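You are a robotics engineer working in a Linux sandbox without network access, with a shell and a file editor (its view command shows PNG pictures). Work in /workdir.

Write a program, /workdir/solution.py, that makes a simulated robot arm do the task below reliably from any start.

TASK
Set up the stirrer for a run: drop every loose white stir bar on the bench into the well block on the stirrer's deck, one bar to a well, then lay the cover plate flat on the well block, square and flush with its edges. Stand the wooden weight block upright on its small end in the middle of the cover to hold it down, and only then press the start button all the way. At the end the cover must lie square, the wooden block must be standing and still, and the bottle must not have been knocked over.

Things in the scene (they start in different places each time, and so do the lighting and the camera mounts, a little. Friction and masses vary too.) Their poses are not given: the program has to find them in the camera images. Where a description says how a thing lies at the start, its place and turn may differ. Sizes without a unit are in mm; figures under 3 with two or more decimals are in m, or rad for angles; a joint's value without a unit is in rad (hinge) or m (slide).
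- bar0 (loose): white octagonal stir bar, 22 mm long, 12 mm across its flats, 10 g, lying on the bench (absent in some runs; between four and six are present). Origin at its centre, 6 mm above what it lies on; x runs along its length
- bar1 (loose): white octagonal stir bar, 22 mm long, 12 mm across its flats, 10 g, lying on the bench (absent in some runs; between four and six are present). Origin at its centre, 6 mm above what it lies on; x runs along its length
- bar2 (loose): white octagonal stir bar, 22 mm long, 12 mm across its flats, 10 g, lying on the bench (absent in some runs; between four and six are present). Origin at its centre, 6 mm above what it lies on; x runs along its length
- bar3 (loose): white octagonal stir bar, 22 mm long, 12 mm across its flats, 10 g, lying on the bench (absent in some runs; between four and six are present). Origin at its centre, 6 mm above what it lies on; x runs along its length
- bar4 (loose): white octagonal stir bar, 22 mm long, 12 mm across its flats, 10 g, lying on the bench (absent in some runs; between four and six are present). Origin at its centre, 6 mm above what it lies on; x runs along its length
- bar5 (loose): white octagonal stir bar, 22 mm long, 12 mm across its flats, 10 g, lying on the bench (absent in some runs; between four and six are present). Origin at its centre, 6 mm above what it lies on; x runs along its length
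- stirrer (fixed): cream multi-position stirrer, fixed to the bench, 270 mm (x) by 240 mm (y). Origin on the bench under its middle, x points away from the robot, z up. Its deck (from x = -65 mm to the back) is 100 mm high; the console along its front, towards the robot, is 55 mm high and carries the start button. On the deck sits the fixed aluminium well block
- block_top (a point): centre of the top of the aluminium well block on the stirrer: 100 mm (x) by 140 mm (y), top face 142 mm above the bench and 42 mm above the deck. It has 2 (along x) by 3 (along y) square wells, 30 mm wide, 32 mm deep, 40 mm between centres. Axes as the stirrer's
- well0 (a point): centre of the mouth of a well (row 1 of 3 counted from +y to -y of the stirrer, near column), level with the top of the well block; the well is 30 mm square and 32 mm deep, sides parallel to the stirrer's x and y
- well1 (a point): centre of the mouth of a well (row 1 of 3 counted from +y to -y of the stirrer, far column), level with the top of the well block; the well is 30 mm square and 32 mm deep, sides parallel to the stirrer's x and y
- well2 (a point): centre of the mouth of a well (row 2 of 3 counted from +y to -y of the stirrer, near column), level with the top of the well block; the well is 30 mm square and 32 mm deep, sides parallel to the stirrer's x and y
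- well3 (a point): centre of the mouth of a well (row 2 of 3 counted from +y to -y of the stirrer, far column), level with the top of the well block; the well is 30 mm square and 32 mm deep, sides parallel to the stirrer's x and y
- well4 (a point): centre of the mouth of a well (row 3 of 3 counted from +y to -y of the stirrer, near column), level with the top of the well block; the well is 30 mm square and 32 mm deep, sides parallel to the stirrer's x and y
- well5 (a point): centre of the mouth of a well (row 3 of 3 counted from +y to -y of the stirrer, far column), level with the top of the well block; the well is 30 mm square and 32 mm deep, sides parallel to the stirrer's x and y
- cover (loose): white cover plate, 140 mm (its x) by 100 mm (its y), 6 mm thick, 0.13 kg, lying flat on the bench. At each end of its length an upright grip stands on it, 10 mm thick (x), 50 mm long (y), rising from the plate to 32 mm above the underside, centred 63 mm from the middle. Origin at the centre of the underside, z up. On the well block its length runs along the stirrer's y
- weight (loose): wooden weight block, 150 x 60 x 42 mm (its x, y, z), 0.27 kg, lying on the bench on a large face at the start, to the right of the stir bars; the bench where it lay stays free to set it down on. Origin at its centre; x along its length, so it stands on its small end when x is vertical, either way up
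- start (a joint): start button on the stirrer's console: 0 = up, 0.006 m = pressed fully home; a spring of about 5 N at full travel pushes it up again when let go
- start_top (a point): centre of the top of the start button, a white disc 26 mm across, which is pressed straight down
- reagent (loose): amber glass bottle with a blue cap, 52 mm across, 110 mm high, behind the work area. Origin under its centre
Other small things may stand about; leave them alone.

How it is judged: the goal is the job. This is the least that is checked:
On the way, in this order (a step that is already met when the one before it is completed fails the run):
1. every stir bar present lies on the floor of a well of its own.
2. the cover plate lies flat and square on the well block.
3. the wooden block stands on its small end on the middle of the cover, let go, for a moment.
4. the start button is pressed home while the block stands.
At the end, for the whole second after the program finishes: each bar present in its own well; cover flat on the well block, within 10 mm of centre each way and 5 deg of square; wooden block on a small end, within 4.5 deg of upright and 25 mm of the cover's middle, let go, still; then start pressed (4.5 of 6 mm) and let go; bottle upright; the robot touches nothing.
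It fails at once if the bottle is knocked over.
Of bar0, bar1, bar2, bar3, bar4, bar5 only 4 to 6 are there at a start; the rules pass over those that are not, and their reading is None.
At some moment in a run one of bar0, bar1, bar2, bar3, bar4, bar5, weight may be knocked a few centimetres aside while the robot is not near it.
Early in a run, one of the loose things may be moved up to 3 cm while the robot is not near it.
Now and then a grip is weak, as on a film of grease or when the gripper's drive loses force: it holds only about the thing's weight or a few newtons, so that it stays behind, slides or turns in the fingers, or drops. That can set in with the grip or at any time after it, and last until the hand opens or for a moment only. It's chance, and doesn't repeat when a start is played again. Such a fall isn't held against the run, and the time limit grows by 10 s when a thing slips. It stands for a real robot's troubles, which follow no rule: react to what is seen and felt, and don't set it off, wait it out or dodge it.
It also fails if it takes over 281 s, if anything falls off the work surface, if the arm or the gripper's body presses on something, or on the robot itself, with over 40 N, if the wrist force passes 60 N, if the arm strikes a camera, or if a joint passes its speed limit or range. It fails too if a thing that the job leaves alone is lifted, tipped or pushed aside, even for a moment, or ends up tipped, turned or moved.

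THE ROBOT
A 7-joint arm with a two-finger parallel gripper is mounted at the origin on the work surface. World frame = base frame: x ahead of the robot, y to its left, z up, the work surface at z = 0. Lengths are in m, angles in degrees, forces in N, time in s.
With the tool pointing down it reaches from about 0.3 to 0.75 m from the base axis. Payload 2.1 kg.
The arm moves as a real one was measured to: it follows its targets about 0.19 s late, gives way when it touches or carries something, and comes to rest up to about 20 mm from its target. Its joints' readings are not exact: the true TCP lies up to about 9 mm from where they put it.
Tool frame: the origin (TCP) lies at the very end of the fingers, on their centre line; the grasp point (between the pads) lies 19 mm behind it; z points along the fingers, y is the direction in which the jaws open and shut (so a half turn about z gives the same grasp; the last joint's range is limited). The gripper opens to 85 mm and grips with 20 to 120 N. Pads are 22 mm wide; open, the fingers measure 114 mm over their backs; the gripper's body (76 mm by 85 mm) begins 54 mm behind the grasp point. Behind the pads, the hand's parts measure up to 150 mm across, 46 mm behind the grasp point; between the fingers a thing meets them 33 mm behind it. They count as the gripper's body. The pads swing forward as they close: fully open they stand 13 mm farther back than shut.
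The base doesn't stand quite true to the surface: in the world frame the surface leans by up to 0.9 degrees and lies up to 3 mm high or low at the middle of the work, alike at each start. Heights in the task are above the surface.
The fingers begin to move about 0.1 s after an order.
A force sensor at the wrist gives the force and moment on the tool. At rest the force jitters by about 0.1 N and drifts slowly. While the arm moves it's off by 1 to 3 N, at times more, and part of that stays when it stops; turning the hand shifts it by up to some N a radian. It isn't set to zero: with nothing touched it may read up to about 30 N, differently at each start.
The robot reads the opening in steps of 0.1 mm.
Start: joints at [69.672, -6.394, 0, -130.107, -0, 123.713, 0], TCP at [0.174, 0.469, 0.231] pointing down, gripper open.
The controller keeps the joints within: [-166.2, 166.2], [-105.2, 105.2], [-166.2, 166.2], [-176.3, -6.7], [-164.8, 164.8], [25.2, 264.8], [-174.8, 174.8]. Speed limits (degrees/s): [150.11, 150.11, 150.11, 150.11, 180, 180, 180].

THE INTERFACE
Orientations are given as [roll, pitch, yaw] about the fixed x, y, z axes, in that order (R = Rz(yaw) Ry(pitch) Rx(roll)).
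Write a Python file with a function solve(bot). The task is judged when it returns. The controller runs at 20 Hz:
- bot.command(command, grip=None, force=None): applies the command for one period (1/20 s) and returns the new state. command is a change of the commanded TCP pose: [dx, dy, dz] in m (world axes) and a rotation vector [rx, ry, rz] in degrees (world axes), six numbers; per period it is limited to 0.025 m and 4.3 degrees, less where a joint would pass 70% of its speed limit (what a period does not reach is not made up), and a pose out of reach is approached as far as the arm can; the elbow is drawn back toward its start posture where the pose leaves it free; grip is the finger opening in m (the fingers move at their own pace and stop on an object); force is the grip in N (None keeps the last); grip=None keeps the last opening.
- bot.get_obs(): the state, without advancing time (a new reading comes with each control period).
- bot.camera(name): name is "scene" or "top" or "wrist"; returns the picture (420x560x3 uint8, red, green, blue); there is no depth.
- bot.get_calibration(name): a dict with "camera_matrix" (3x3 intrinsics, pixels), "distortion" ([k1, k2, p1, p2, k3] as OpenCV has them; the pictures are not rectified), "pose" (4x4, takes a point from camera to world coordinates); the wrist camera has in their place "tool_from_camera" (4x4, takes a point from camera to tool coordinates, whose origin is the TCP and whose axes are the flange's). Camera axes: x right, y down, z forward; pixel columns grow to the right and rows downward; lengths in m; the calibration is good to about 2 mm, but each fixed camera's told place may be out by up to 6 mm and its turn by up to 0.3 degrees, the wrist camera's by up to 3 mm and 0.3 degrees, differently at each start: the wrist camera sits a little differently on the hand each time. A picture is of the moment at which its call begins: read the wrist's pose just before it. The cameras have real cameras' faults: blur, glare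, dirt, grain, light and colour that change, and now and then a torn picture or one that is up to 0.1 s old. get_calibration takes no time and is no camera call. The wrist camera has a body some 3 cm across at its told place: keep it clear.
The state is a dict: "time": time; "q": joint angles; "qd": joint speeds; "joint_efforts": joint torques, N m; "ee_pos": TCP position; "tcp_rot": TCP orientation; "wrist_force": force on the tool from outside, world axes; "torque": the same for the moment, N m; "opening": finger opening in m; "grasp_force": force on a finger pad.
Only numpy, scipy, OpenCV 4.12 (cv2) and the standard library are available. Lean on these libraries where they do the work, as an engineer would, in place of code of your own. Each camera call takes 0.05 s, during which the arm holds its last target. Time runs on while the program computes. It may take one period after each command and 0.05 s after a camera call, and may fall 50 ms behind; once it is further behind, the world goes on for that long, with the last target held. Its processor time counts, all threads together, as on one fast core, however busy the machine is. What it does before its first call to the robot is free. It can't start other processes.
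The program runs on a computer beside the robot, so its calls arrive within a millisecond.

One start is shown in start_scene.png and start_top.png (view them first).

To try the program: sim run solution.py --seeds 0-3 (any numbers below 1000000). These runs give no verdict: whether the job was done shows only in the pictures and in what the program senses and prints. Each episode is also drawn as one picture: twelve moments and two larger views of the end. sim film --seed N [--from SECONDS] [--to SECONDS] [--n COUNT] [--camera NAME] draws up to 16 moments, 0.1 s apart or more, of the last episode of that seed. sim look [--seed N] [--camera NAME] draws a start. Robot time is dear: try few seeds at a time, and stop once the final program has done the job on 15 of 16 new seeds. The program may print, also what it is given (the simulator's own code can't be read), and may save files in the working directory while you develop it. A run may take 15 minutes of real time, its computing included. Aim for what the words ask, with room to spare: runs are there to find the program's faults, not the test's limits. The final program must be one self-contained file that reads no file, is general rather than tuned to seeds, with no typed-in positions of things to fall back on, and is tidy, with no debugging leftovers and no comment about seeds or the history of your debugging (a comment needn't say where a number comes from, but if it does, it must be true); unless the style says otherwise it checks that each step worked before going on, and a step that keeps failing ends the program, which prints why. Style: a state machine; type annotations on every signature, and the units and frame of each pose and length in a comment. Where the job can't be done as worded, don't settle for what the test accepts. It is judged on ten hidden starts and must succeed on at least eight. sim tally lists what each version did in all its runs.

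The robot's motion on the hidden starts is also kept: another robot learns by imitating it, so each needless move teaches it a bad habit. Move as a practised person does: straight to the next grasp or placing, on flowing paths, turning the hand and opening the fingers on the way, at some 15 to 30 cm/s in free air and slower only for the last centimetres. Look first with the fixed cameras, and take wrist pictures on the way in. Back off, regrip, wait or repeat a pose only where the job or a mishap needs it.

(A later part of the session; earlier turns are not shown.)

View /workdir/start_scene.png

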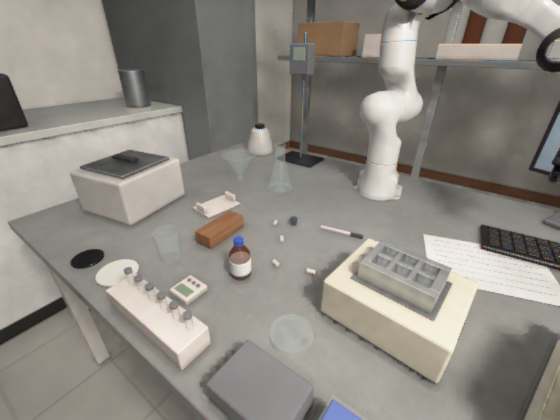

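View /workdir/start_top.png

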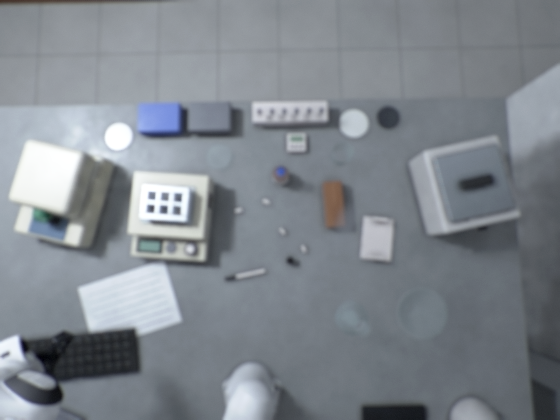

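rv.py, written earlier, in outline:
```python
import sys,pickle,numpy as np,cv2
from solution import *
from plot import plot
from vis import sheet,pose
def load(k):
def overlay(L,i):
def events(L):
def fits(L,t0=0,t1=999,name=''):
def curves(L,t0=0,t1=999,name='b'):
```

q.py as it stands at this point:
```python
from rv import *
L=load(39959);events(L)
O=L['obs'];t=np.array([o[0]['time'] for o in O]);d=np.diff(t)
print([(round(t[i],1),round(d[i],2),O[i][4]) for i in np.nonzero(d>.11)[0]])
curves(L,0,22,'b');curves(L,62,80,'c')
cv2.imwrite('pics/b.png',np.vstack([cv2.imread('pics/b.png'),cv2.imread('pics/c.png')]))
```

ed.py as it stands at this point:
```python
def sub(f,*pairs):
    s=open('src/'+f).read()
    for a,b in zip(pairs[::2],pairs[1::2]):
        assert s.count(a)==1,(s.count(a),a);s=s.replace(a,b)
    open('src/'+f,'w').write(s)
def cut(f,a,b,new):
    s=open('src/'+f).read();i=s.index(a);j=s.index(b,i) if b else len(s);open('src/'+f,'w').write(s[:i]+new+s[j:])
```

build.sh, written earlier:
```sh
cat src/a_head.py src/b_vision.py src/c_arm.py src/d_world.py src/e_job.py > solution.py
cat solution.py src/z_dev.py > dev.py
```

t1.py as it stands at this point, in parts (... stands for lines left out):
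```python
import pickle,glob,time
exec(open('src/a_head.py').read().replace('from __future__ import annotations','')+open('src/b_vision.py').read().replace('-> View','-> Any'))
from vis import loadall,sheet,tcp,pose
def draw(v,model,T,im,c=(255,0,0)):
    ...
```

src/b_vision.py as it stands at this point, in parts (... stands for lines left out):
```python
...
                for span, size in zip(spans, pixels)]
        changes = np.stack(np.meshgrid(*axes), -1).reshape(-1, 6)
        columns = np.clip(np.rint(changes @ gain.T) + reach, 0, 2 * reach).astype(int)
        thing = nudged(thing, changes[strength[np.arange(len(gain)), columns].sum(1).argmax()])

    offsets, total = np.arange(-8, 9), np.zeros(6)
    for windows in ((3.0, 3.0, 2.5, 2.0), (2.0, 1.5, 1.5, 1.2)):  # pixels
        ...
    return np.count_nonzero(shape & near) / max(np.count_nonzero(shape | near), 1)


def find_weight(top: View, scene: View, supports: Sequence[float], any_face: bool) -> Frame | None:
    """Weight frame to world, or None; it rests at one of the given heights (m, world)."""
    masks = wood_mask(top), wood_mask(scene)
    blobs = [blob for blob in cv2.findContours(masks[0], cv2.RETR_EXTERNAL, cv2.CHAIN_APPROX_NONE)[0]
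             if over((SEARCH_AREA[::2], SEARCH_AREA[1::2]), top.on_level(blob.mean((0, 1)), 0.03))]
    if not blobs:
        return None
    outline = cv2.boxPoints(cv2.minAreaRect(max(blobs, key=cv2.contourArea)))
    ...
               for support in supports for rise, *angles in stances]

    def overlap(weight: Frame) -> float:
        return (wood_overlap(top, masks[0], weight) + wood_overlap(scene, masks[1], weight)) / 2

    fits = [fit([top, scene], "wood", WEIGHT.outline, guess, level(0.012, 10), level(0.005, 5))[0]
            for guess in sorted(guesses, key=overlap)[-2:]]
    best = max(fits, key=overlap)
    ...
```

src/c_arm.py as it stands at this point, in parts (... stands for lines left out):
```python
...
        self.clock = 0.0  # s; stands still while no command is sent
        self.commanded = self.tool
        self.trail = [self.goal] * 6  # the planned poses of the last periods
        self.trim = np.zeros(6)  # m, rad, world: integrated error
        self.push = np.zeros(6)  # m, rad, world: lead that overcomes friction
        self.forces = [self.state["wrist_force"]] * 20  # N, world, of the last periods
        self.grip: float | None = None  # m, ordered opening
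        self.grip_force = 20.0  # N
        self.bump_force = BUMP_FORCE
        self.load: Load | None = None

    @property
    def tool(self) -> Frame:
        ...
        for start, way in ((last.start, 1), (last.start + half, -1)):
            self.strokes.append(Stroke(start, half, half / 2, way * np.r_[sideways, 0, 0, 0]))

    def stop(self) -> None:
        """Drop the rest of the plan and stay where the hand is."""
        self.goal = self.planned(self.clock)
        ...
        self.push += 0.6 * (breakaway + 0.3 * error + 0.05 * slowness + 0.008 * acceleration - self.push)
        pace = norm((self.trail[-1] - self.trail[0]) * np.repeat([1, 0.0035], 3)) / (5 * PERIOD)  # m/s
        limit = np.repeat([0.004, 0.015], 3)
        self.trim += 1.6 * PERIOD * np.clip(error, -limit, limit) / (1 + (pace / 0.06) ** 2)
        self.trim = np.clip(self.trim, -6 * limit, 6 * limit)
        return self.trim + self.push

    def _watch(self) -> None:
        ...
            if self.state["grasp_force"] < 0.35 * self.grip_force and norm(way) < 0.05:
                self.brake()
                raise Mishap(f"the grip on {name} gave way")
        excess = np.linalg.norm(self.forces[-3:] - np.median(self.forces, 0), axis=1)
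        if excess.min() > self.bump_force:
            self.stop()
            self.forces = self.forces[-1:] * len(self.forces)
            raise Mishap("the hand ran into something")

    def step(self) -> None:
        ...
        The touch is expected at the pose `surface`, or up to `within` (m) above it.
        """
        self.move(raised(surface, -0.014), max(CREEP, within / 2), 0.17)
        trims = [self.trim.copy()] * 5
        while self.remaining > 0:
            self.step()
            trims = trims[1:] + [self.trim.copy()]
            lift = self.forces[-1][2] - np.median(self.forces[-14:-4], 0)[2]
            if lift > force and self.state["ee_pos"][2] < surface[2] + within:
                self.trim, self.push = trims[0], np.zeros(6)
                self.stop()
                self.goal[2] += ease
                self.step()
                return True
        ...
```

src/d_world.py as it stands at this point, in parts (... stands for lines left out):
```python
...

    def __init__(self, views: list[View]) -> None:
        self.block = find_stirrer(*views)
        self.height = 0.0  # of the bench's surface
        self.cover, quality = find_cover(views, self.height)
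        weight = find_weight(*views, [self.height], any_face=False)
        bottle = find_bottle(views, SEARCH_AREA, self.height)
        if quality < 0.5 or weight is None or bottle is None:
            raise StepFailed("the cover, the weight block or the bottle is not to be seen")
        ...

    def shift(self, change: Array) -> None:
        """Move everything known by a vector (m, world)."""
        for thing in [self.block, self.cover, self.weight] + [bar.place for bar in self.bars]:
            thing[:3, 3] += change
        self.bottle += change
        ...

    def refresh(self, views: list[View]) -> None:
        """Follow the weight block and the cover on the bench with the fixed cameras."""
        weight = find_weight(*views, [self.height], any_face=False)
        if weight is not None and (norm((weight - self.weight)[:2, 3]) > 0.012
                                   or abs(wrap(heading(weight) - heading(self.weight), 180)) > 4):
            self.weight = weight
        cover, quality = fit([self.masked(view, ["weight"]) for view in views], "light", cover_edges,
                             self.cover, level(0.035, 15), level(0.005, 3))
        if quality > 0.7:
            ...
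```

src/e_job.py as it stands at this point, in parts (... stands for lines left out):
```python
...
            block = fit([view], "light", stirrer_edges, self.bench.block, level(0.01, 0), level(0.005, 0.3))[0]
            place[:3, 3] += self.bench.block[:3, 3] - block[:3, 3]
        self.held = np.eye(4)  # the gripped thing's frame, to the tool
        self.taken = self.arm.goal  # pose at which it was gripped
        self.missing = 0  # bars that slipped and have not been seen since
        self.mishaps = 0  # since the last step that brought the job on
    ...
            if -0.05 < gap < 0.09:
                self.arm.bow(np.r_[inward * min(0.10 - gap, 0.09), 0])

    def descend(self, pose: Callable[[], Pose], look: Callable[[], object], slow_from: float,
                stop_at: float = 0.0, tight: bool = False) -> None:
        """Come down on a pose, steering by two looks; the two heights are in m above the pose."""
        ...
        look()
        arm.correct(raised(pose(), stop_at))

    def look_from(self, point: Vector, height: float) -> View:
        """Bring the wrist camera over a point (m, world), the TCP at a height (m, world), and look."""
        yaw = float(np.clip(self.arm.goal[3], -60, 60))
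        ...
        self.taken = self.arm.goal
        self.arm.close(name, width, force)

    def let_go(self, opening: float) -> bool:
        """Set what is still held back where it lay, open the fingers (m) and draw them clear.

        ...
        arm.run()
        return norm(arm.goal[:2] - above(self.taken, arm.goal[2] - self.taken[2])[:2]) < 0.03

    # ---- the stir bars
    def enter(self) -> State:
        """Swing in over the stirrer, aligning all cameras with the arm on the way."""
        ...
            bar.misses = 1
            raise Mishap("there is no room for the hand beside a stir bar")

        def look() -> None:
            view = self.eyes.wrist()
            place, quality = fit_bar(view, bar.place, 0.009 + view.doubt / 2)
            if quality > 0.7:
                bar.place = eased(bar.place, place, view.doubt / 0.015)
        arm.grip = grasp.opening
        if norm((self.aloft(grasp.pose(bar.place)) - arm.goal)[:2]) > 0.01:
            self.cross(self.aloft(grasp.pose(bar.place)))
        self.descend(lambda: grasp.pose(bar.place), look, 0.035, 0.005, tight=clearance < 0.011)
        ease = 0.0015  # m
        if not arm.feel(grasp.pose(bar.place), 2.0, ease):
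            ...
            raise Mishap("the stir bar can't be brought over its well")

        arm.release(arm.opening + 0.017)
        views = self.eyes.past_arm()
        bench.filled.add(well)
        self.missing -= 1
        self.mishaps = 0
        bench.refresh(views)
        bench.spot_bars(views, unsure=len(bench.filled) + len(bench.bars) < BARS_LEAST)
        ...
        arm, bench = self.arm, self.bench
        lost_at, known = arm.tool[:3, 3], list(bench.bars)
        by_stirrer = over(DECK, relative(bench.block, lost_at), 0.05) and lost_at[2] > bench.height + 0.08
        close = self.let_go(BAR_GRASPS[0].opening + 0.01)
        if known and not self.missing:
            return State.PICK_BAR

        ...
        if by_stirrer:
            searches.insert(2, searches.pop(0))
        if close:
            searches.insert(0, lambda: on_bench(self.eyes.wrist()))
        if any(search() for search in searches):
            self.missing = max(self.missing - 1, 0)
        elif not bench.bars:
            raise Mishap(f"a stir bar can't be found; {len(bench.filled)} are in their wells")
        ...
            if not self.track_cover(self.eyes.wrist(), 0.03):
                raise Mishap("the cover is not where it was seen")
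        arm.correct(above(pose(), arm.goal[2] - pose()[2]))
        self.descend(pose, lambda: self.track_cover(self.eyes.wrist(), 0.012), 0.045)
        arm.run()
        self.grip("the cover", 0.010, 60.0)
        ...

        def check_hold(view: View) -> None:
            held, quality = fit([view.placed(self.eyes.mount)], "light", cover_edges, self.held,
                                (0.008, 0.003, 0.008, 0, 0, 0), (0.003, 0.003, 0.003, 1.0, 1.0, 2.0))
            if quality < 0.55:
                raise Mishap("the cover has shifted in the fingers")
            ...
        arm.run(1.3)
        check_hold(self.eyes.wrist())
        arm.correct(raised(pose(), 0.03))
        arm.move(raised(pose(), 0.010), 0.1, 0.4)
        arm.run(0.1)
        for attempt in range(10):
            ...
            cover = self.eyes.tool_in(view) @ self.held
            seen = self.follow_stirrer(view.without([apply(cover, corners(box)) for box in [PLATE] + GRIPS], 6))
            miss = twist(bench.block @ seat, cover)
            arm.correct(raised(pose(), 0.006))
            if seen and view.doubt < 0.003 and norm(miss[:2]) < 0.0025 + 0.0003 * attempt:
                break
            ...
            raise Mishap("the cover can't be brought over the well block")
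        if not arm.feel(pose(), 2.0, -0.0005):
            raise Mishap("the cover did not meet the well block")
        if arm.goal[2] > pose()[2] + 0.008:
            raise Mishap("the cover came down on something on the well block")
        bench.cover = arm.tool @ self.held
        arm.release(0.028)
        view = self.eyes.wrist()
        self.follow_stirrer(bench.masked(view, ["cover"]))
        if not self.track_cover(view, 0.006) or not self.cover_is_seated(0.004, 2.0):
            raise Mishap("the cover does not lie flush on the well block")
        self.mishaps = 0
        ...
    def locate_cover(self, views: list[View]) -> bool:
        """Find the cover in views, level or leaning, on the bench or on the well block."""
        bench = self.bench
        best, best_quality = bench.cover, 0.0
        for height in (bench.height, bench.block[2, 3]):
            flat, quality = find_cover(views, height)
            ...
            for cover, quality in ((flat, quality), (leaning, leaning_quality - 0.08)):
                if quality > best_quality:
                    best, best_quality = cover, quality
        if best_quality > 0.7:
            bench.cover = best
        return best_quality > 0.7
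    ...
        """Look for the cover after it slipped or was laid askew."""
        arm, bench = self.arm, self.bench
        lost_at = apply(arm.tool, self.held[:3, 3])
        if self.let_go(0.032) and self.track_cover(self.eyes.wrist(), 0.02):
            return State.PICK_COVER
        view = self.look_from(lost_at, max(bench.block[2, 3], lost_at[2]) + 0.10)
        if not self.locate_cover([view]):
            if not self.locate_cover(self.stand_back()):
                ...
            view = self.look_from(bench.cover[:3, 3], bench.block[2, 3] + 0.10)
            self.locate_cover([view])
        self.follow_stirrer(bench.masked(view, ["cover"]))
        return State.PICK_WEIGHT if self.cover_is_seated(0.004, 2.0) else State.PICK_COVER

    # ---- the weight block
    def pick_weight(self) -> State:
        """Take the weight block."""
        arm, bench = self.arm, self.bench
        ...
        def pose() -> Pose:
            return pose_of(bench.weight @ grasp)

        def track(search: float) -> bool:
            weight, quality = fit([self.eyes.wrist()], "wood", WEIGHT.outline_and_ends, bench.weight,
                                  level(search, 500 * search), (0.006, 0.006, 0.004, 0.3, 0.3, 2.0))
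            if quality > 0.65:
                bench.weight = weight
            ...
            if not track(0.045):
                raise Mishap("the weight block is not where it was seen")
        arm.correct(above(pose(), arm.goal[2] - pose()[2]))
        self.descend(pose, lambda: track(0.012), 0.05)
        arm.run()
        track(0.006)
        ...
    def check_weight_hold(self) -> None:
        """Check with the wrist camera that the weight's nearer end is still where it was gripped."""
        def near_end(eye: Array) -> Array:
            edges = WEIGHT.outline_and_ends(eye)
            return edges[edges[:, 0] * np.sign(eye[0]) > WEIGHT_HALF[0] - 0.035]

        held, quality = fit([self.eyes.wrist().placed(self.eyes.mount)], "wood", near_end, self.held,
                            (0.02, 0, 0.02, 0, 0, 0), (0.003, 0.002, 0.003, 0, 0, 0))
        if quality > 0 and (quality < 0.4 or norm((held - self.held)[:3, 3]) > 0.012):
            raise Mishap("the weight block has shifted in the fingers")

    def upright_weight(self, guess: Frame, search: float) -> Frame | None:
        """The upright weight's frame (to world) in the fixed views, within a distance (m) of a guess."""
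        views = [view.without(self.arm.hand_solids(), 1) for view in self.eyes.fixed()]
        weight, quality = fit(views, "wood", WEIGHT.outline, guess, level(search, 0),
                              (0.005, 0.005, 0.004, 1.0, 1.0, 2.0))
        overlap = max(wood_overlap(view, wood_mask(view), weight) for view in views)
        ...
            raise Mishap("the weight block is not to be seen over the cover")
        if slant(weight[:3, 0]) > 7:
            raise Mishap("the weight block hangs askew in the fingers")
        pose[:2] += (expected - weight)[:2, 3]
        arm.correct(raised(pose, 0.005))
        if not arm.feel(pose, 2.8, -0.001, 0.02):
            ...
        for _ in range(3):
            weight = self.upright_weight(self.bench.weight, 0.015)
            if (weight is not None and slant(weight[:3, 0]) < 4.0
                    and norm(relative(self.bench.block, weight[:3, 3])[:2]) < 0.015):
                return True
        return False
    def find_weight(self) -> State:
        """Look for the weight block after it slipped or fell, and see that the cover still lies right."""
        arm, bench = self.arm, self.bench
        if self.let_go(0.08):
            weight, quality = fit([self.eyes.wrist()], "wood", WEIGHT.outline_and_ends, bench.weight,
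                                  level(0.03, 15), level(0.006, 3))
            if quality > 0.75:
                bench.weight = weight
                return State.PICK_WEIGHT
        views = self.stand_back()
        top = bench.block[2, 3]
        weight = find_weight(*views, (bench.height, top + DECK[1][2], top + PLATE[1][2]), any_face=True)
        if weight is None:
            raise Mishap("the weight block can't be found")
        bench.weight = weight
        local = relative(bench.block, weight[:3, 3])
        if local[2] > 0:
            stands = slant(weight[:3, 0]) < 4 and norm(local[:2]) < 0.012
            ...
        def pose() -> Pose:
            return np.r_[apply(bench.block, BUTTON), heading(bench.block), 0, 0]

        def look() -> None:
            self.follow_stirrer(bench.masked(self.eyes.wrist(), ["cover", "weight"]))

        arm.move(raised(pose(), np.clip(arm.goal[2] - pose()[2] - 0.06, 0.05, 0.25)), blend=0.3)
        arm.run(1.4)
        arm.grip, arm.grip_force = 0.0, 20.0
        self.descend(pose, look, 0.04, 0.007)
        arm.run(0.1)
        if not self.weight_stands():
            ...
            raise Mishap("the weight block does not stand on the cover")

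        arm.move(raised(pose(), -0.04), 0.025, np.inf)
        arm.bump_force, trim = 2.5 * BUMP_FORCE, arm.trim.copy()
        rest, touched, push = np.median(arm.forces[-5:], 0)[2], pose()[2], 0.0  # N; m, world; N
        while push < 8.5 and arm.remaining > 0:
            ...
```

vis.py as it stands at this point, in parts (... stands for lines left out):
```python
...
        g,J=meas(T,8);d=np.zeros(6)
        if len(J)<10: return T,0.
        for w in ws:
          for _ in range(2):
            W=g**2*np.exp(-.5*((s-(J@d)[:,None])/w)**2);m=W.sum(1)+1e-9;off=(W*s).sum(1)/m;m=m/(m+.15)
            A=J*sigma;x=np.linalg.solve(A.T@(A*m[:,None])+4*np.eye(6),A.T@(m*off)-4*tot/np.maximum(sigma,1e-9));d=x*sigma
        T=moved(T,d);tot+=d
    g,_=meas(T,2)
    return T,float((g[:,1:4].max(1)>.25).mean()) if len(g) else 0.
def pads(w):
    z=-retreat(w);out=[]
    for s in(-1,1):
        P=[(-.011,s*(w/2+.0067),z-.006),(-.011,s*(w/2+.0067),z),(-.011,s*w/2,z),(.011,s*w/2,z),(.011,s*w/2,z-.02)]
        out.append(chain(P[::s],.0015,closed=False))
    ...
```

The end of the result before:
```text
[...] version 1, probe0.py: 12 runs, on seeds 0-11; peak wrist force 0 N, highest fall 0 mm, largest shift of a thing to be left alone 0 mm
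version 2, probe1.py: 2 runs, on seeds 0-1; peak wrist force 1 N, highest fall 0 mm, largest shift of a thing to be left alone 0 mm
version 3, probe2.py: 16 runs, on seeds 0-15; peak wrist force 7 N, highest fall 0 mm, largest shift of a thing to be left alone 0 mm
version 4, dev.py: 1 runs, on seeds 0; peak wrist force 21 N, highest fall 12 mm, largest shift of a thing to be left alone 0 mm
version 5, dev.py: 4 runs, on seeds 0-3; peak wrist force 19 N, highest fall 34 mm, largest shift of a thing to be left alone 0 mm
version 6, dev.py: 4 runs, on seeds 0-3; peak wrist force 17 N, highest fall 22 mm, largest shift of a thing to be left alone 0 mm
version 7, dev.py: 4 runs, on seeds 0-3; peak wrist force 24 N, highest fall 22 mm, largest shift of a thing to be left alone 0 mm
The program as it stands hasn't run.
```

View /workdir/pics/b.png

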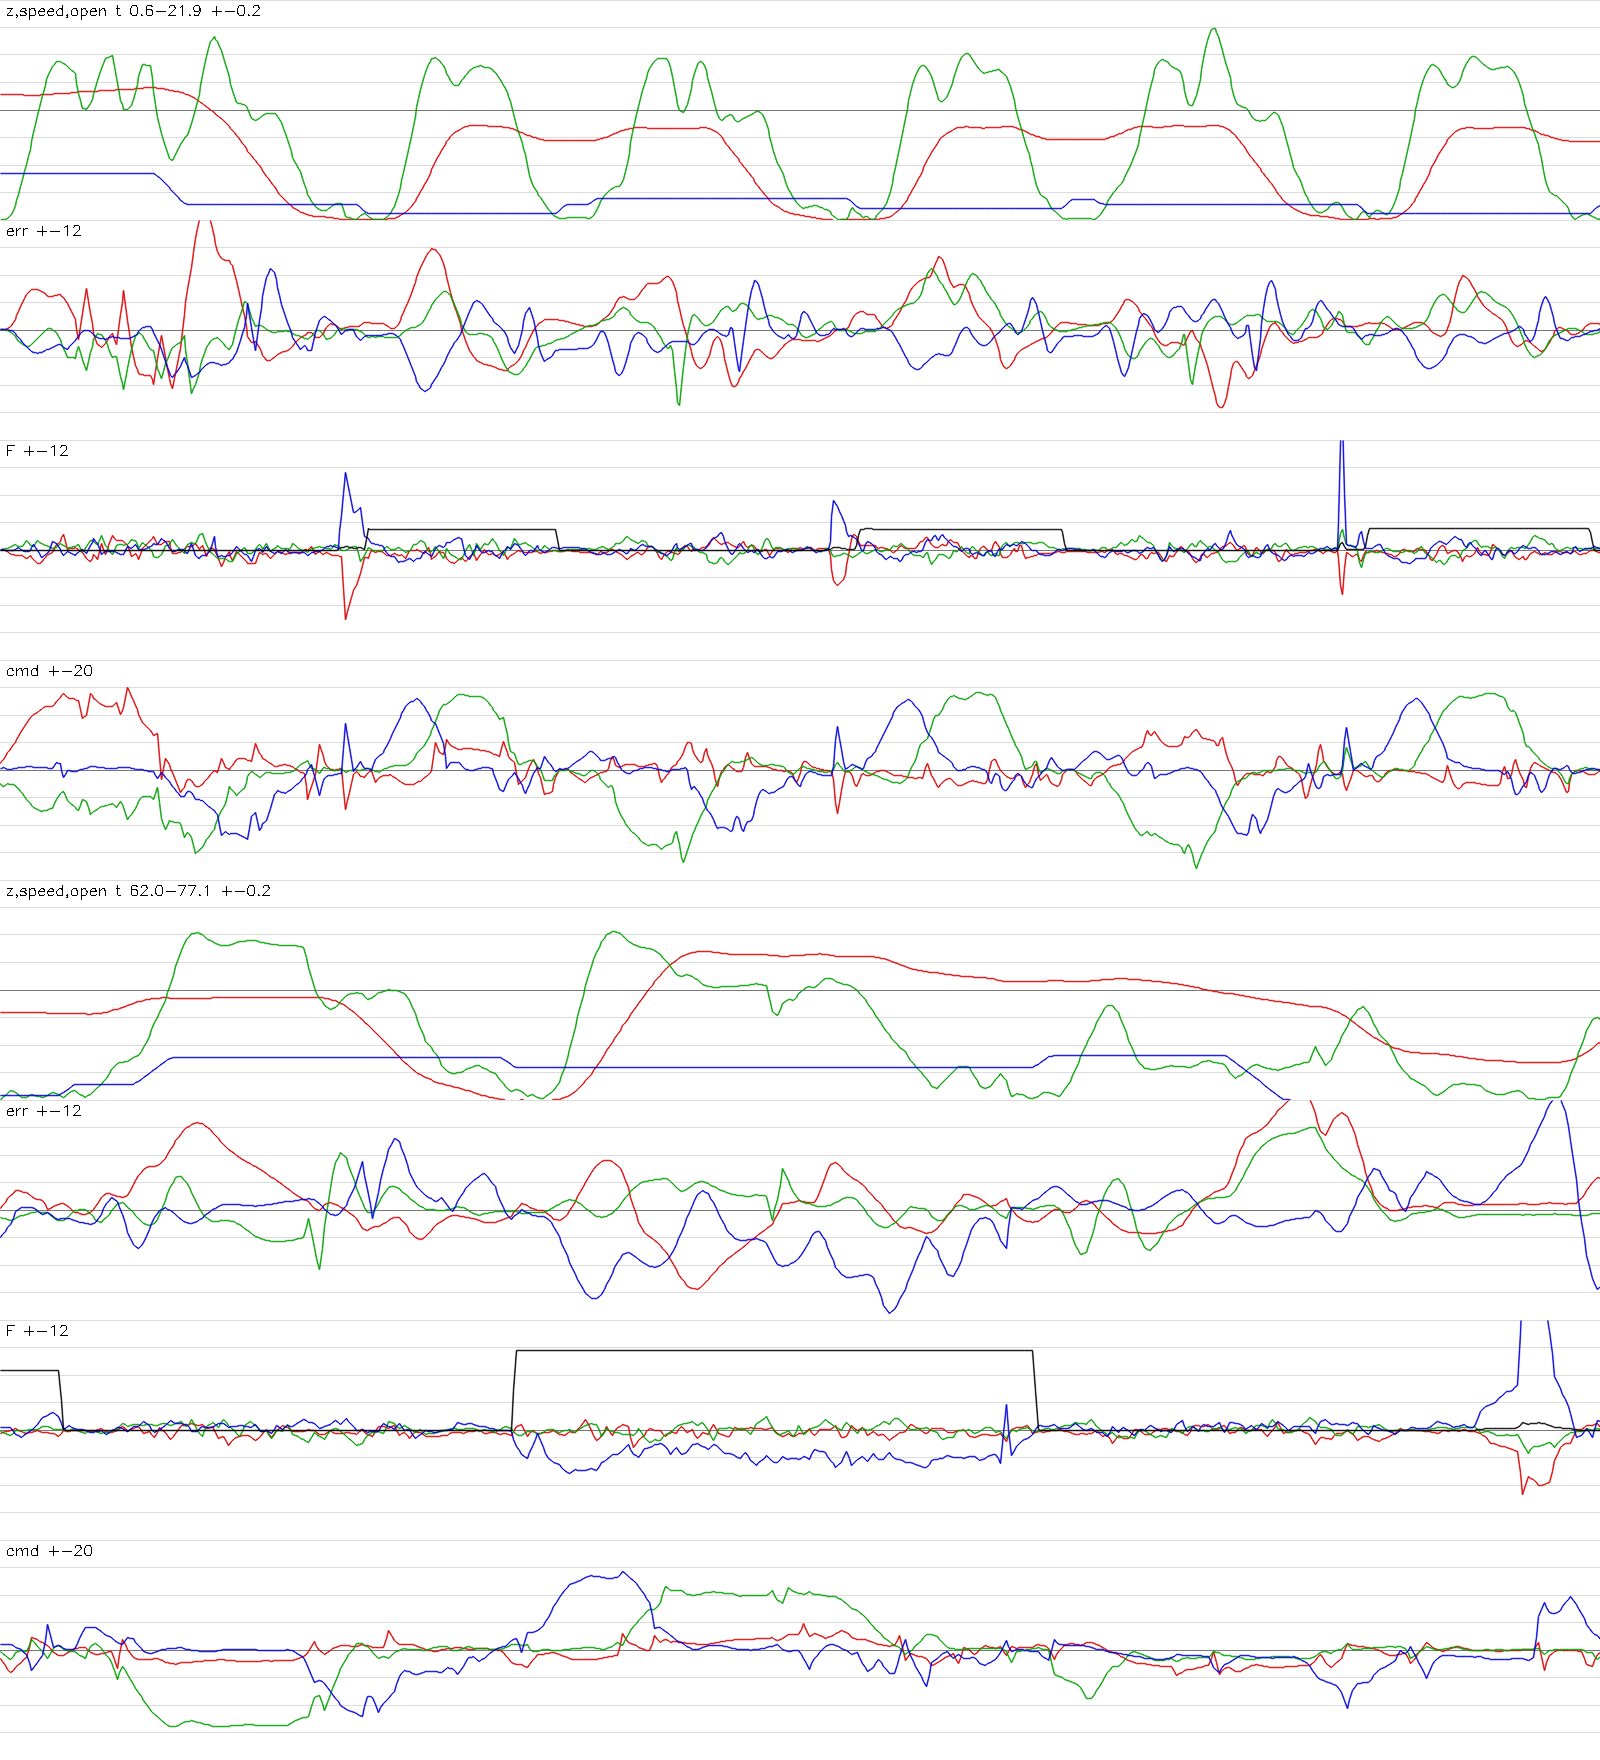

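```bash
cd /workdir && cat > q.py <<'E'
from rv import *
import time
for k in (41726,39959,41098,42401):
    L=load(k);print(k,[round(f[6],2) for f in L['fits'] if f[7]=='fit_bar' and L['pics'][f[0]][3]=='pick_bar' and L['pics'][f[0]][1]['ee_pos'][2]<.13])
    r=[]
    for j,(n,o,im,cur,snap) in enumerate(L['pics']):
        if n=='wrist' and cur=='drop_bar':
            tool=frame(o['ee_pos'],*o['tcp_rot'][::-1]);v=View(im,L['cal']['wrist'],snap['mount']).without(finger_parts(o['opening'])+[corners(((-0.038, -0.043, -0.11), (0.038, 0.043, -0.098)))],3).placed(tool@snap['mount'])
            b=Bench.__new__(Bench);b.block=snap['block'];t=time.time();x=b.bars_on_stirrer(v);r.append((j,[np.round(relative(b.block,p[:3,3])*1000).tolist() for p in x],round(time.time()-t,2)))
    print(r)
E
python3 q.py
```

```text
41726 [0.93, 0.94, 0.92, 0.95, 0.91, 0.93, 0.96, 0.99, 0.94, 0.94, 0.86, 0.78]
[(13, [], 0.08), (14, [[79.0, 40.0, -36.0]], 0.09), (21, [], 0.08), (22, [], 0.07), (29, [[16.0, -16.0, 6.0]], 0.09), (30, [], 0.1), (37, [], 0.07), (38, [], 0.09), (39, [], 0.07), (49, [], 0.1), (50, [], 0.11), (51, [], 0.11), (59, [], 0.06), (60, [], 0.08), (61, [], 0.07)]
39959 [0.99, 1.0, 0.68, 0.91, 0.97, 0.99, 1.0, 1.0, 0.69, 0.98]
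[(13, [], 0.1), (14, [], 0.11), (21, [], 0.14), (22, [], 0.09), (29, [], 0.11), (30, [[21.0, -2.0, 6.0]], 0.08), (31, [], 0.08), (39, [], 0.09), (40, [], 0.1), (49, [[86.0, -60.0, -36.0]], 0.11), (50, [], 0.09)]
41098 [0.95, 1.0, 0.9, 0.94, 1.0, 1.0, 0.95, 1.0, 1.0, 1.0, 1.0, 1.0, 0.93, 0.97]
[(13, [], 0.07), (14, [], 0.07), (22, [], 0.11), (23, [], 0.06), (24, [], 0.07), (31, [], 0.1), (32, [[-25.0, -17.0, 6.0]], 0.08), (33, [], 0.08), (46, [], 0.08), (47, [], 0.08), (55, [], 0.11), (56, [[-5.0, -6.0, 6.0]], 0.09)]
42401 [0.79, 0.93, 0.71, 0.81, 0.94, 0.94, 0.94, 1.0, 0.93, 0.94, 0.94, 0.58, 1.0, 0.89, 0.93]
[(13, [], 0.05), (14, [], 0.06), (21, [], 0.06), (22, [[-6.0, 38.0, 6.0]], 0.06), (23, [[-6.0, 31.0, 6.0]], 0.06), (36, [[-26.0, 16.0, 6.0]], 0.07), (37, [[-24.0, 59.0, 6.0]], 0.08), (38, [[86.0, -9.0, -36.0]], 0.07), (45, [], 0.07), (46, [[-131.0, 11.0, -81.0]], 0.06), (56, [[86.0, -66.0, -36.0]], 0.07), (57, [], 0.07)]
```

```bash
cd /workdir && cat > e9.py <<'E'
from ed import *
sub('b_vision.py',
"""        thing = nudged(thing, changes[strength[np.arange(len(gain)), columns].sum(1).argmax()])
""","""        nearness = 1 - 0.08 * ((changes / (spans + 1e-9)) ** 2).sum(1)
        thing = nudged(thing, changes[(nearness * strength[np.arange(len(gain)), columns].sum(1)).argmax()])
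""")
sub('c_arm.py',
"""        self.trim = np.zeros(6)  # m, rad, world: integrated error
""","""        self.trim = np.zeros(6)  # m, rad, world: integrated error
        self.trims = [self.trim] * 10  # the same, of the last periods
""",
"""        self.bump_force = BUMP_FORCE
""","""        self.bump_force = BUMP_FORCE
        self.bumped = -np.inf  # s, on the plan's clock
""",
"""        self.trim += 1.6 * PERIOD * np.clip(error, -limit, limit) / (1 + (pace / 0.06) ** 2)
        self.trim = np.clip(self.trim, -6 * limit, 6 * limit)
""","""        growth = 1.6 * PERIOD * np.clip(error, -limit, limit) / (1 + (pace / 0.06) ** 2)
        self.trim = np.clip(self.trim + growth, -6 * limit, 6 * limit)
        self.trims = self.trims[1:] + [self.trim]
""",
"""        excess = np.linalg.norm(self.forces[-3:] - np.median(self.forces, 0), axis=1)
        if excess.min() > self.bump_force:
            self.stop()
            self.forces = self.forces[-1:] * len(self.forces)
            raise""","""        excess = self.forces[-3:] - np.median(self.forces, 0)
        if np.linalg.norm(excess, axis=1).min() > self.bump_force and self.clock > self.bumped + 1.0:
            self.bumped = self.clock
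            self.stop(self.trims[0])
            self.move(self.goal + np.r_[0.015 * excess[-1] / norm(excess[-1]), 0, 0, 0])
            raise""",
"""        trims = [self.trim.copy()] * 5
""","",
"""            trims = trims[1:] + [self.trim.copy()]
""","",
"""                self.trim, self.push = trims[0], np.zeros(6)
                self.stop()
""","""                self.stop(self.trims[-5])
""")
cut('c_arm.py','    def stop(self)','    def brake','''    def stop(self, trim: Array) -> None:
        """Drop the plan and stay where the hand is, with the trim (m, rad, world) from before a touch."""
        self.goal = np.r_[self.state["ee_pos"], self.planned(self.clock)[3:]]
        self.strokes, self.trail = [], [self.goal.copy()] * 6
        self.trim, self.push = trim, np.zeros(6)

''')
sub('d_world.py',
"""        self.height = 0.0  # of the bench's surface
""","""        self.block_afar = self.block.copy()  # as the fixed cameras see it
        self.height = 0.0  # of the bench's surface
""",
"[self.block, self.cover, self.weight] + [bar","[self.block, self.block_afar, self.cover, self.weight] + [bar")
cut('e_job.py','    def descend(','    def look_from','''    def descend(self, name: str, pose: Callable[[], Pose], look: Callable[[], bool], slow_from: float,
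                stop_at: float = 0.0, tight: bool = False) -> None:
        """Come down on a pose, steering by two looks at a thing; the heights are in m above the pose."""
        arm, self.taken = self.arm, pose()

        def steer() -> None:
            if not (look() or look()):
                arm.brake()
                raise Mishap(f"{name} is no longer where it was seen")

        arm.move(above(pose(), min(slow_from, arm.goal[2] - pose()[2])), 0.17 if tight else 0.25,
                 0.25 if tight else BLEND)
        arm.run(0.6)
        steer()
        arm.correct(above(pose(), arm.goal[2] - pose()[2]))
        duration = arm.move(raised(pose(), stop_at), SLOW, 0.3)
        arm.run(max(duration - 0.4, 0.17))
        steer()
        arm.correct(raised(pose(), stop_at))

''')
cut('e_job.py','    def let_go(','    # ---- the stir bars','''    def let_go(self, opening: float) -> None:
        """Set what is still held back where it lay, open the fingers (m) and draw them clear."""
        arm = self.arm
        if arm.load:
            arm.load = None
            if norm((arm.goal - self.taken)[:2]) > 0.04:
                self.cross(above(self.taken, max(arm.goal[2] + 0.03 - self.taken[2], 0.0)), 0.22)
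                arm.move(raised(self.taken, 0.06), 0.2, 0.2)
                arm.run(0.17)
                arm.feel(self.taken, 4.0, within=0.08)
            else:
                arm.move(raised(self.taken, 0.002), 0.12, 0.2)
                arm.run()
        arm.release(opening)
        if slant(tool_frame(arm.goal)[:3, 2]) > 45:
            arm.move(backed(arm.goal, 0.075), 0.18)
        elif arm.goal[2] < self.taken[2] + 0.05:
            arm.move(above(arm.goal, self.taken[2] + 0.06 - arm.goal[2]), blend=np.inf)
        arm.run()

''')
sub('e_job.py',
"# pose at which it was gripped","# pose at which it was, or is to be, gripped",
"""        def look() -> None:
            view = self.eyes.wrist()
            place, quality = fit_bar(view, bar.place, 0.009 + view.doubt / 2)
            if quality > 0.7:
                bar.place = eased(bar.place, place, view.doubt / 0.015)
""","""        def look() -> bool:
            view = self.eyes.wrist()
            place, quality = fit_bar(view, bar.place, 0.009 + view.doubt / 2)
            if quality > 0.7:
                bar.place = eased(bar.place, place, view.doubt / 0.015)
            return quality > 0.45 or not view.shows(bar.place[:3, 3])[0]
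""",
"self.descend(lambda: grasp.pose(bar.place), look,","self.descend(\"the stir bar\", lambda: grasp.pose(bar.place), look,",
"""        close = self.let_go(BAR_GRASPS[0].opening + 0.01)
""","""        self.let_go(BAR_GRASPS[0].opening + 0.01)
""",
"""        if close:
            searches.insert(0, lambda: on_bench(self.eyes.wrist()))
        if any(""","""        if on_bench(self.eyes.wrist()) or any(""",
"""        views = self.eyes.past_arm()
        bench.filled.add(well)
""","""        views = self.eyes.past_arm()
        self.eyes.wrist()
        bench.filled.add(well)
""",
"""self.descend(pose, lambda: self.track_cover""","""self.descend("the cover", pose, lambda: self.track_cover""",
"(0.008, 0.003, 0.008, 0, 0, 0), (0.003, 0.003, 0.003, 1.0, 1.0, 2.0))","(0.008, 0.003, 0, 0, 0, 0), (0.003, 0.003, 0.0002, 0.5, 0.5, 2.0))",
"arm.move(raised(pose(), 0.010), 0.1, 0.4)","arm.move(raised(pose(), 0.013), 0.1, 0.4)",
"arm.correct(raised(pose(), 0.006))","arm.correct(raised(pose(), 0.009))",
"""        if arm.goal[2] > pose()[2] + 0.008:
            raise Mishap("the cover came down on something on the well block")
""","",
"""        if not self.track_cover(view, 0.006) or not self.cover_is_seated(0.004, 2.0):""",
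"""        if not self.track_cover(view, 0.003) or not self.cover_is_seated(0.0045, 2.5):""",
"""        if self.let_go(0.032) and self.track_cover(self.eyes.wrist(), 0.02):
            return""","""        self.let_go(0.032)
        if bench.cover[2, 3] < bench.height + 0.02 and self.track_cover(self.eyes.wrist(), 0.03):
            return""",
"self.cover_is_seated(0.004, 2.0) else State.PICK_COVER","self.cover_is_seated(0.0045, 2.5) else State.PICK_COVER",
"self.descend(pose, lambda: track(0.012), 0.05)","self.descend(\"the weight block\", pose, lambda: track(0.012), 0.05)",
"""        if self.let_go(0.08):
            weight, quality = fit([self.eyes.wrist()], "wood", WEIGHT.outline_and_ends, bench.weight,
                                  level(0.03, 15), level(0.006, 3))
            if quality > 0.75:
                bench.weight = weight
                return State.PICK_WEIGHT
""","""        self.let_go(0.08)
        if bench.weight[2, 3] < bench.block[2, 3]:
            view = self.eyes.wrist()
            weight = find_weight([view], [bench.height], any_face=False)
            if weight is not None and self.track_weight(view, 0.006, weight):
                return State.PICK_WEIGHT
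""",
"weight = find_weight(*views, (bench","weight = find_weight(views, (bench",
"local = relative(bench.block, weight[:3, 3])","local = relative(bench.block_afar, weight[:3, 3])",
"norm(relative(self.bench.block, weight[:3, 3])[:2])","norm(relative(self.bench.block_afar, weight[:3, 3])[:2])",
"pose[:2] += (expected - weight)[:2, 3]","pose[:2] += (expected - weight + bench.block_afar - bench.block)[:2, 3]",
"""        def look() -> None:
            self.follow_stirrer(bench.masked(self.eyes.wrist(), ["cover", "weight"]))
""","""        def look() -> bool:
            self.follow_stirrer(bench.masked(self.eyes.wrist(), ["cover", "weight"]))
            return True
""",
"self.descend(pose, look, 0.04, 0.007)","self.descend(\"the stirrer\", pose, look, 0.04, 0.007)",
"2.5 * BUMP_FORCE, arm.trim.copy()","2.5 * BUMP_FORCE, arm.trim",
"""        def track(search: float) -> bool:
            weight, quality = fit([self.eyes.wrist()], "wood", WEIGHT.outline_and_ends, bench.weight,
                                  level(search, 500 * search), (0.006, 0.006, 0.004, 0.3, 0.3, 2.0))
            if quality > 0.65:
                bench.weight = weight
            return quality > 0.65
""","""        def track(search: float) -> bool:
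            return self.track_weight(self.eyes.wrist(), search, bench.weight)
""",
"""    def pick_weight(self)""","""    def track_weight(self, view: View, search: float, guess: Frame) -> bool:
        \"\"\"Move the weight's frame to where a wrist view shows it, within a distance (m) of a guess.\"\"\"
        weight, quality = fit([view], "wood", WEIGHT.outline_and_ends, guess, level(search, 500 * search),
                              (0.006, 0.006, 0.004, 0.3, 0.3, 2.0))
        if quality > 0.65:
            self.bench.weight = weight
        return quality > 0.65

    def pick_weight(self)""",
"""        held, quality = fit([self.eyes.wrist().placed(self.eyes.mount)], "wood", near_end, self.held,
                            (0.02, 0, 0.02, 0, 0, 0), (0.003, 0.002, 0.003, 0, 0, 0))
        if quality > 0 and (quality < 0.4 or norm((held - self.held)[:3, 3]) > 0.012):
            raise Mishap("the weight block has shifted in the fingers")
""","""        for _ in range(2):
            view = self.eyes.wrist().placed(self.eyes.mount)
            for channel in ("wood", "light"):
                quality = fit([view], channel, near_end, self.held, (0.005, 0, 0.009, 0, 0, 0),
                              (0.003, 0.002, 0.003, 0, 0, 0))[1]
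                if not 0 < quality < 0.45:
                    return
        raise Mishap("the weight block has shifted in the fingers")
""",
"""            edges = WEIGHT.outline_and_ends(eye)
            return edges[""","""            edges = WEIGHT.outline_and_ends(eye)
            return edges[(edges[:, 6] == 0) & (""",
"edges[:, 0] * np.sign(eye[0]) > WEIGHT_HALF[0] - 0.035]","edges[:, 0] * np.sign(eye[0]) > WEIGHT_HALF[0] - 0.02)]")
cut('e_job.py','        best, best_quality = bench.cover, 0.0','        if best_quality > 0.7','''        seated = fit(views, "light", cover_edges, bench.block @ frame((0, 0, 0), 90), level(0.03, 15),
                     level(0.005, 3))
        best, best_quality = seated
        for flat, quality in (seated, find_cover(views, bench.height), find_cover(views, bench.block[2, 3])):
            leaning, slack = flat, (0.01, 0.01, 0.01, 5, 5, 5)
            for search in ((0, 0, 0.03, 20, 20, 0), level(0.015, 8)) * 2:
                leaning, leaning_quality = fit(views, "light", cover_edges, leaning, search, slack)
            for cover, score in ((flat, quality), (leaning, leaning_quality - 0.08)):
                if score > best_quality:
                    best, best_quality = cover, score
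''')
sub('d_world.py',"find_weight(*views, [self.height], any_face=False)\n        bottle","find_weight(views, [self.height], any_face=False)\n        bottle",
"find_weight(*views, [self.height], any_face=False)\n        if","find_weight(views, [self.height], any_face=False)\n        if")
sub('b_vision.py',"def find_weight(top: View, scene: View, supports","def find_weight(views: Sequence[View], supports",
'''"""Weight frame to world, or None; it rests at one of the given heights (m, world)."""
    masks = wood_mask(top), wood_mask(scene)''','''"""Weight frame to world, or None; it rests at one of the given heights (m, world).

    The first view is one from above.
    """
    top, masks = views[0], [wood_mask(view) for view in views]''',
"return (wood_overlap(top, masks[0], weight) + wood_overlap(scene, masks[1], weight)) / 2","return float(np.mean([wood_overlap(view, mask, weight) for view, mask in zip(views, masks)]))",
'fit([top, scene], "wood"','fit(views, "wood"')
E
python3 e9.py && sh build.sh && cat > q.py <<'E'
from rv import *
def mk(L,j):
    n,o,im,cur,snap=L['pics'][j];tool=frame(o['ee_pos'],*o['tcp_rot'][::-1])
    return View(im,L['cal']['wrist'],snap['mount']).without(finger_parts(o['opening'])+[corners(((-0.038, -0.043, -0.11), (0.038, 0.043, -0.098)))],3).placed(tool@snap['mount']),snap
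def near_end(eye):
    e=WEIGHT.outline_and_ends(eye);return e[(e[:,6]==0)&(e[:,0]*np.sign(eye[0])>.055)]
for k in (41726,39959,41098):
    L=load(k)
    j,nm,ch,cams,g,T,q,c=[f for f in L['fits'] if f[1]=='near_end'][0];v,s=mk(L,j);v=v.placed(s['mount'])
    for d in (0,.01,.02,.03):
        G=g.copy();G[:3,3]+=d*g[:3,0]*np.sign(relative(g,s['mount'][:3,3])[0])
        print(k,d,[round(fit([v],c,near_end,G,(0.005, 0, 0.009, 0, 0, 0),(0.003, 0.002, 0.003, 0, 0, 0))[1],2) for c in('wood','light')])
L=load(41098)
for j in (69,70,71):
    v,s=mk(L,j);w=find_weight([v],[s['height']],False);print(j,None if w is None else pose(w))
L=load(42401)
for j in (69,70,77):
    v,s=mk(L,j);J=Job.__new__(Job);J.bench=Bench.__new__(Bench);J.bench.__dict__.update(s)
    if j==69: J.bench.cover=[f[4] for f in L['fits'] if f[0]==69 and f[1]=='cover_edges'][0];print(J.track_cover(v,.003))
    else: print(J.locate_cover([v]))
    print(j,pose(np.linalg.inv(s['block'])@J.bench.cover))
E
python3 q.py
```

```text
41726 0 [0.63, 0.63]
41726 0.01 [0.2, 0.18]
41726 0.02 [0.15, 0.18]
41726 0.03 [0.0, 0.0]
39959 0 [0.52, 0.9]
39959 0.01 [0.1, 0.3]
39959 0.02 [0.0, 0.16]
39959 0.03 [0.0, 0.0]
41098 0 [0.63, 0.73]
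41098 0.01 [0.25, 0.27]
41098 0.02 [0.1, 0.25]
41098 0.03 [0.0, 0.0]
69 [ 573.5 -328.1   21.5   -2.5    0.     0. ]
70 [ 545.8 -292.3   21.5   -2.3    0.     0. ]
71 [ 524.3 -289.7   21.5  178.     0.     0. ]
True
69 [ 0.7 -0.6  1.8 90.7  0.2 -0.3]
True
70 [ 2.3 -5.4  0.  89.9  0.   0. ]
True
77 [ 0.3 -7.8  0.  90.3  0.   0. ]
```

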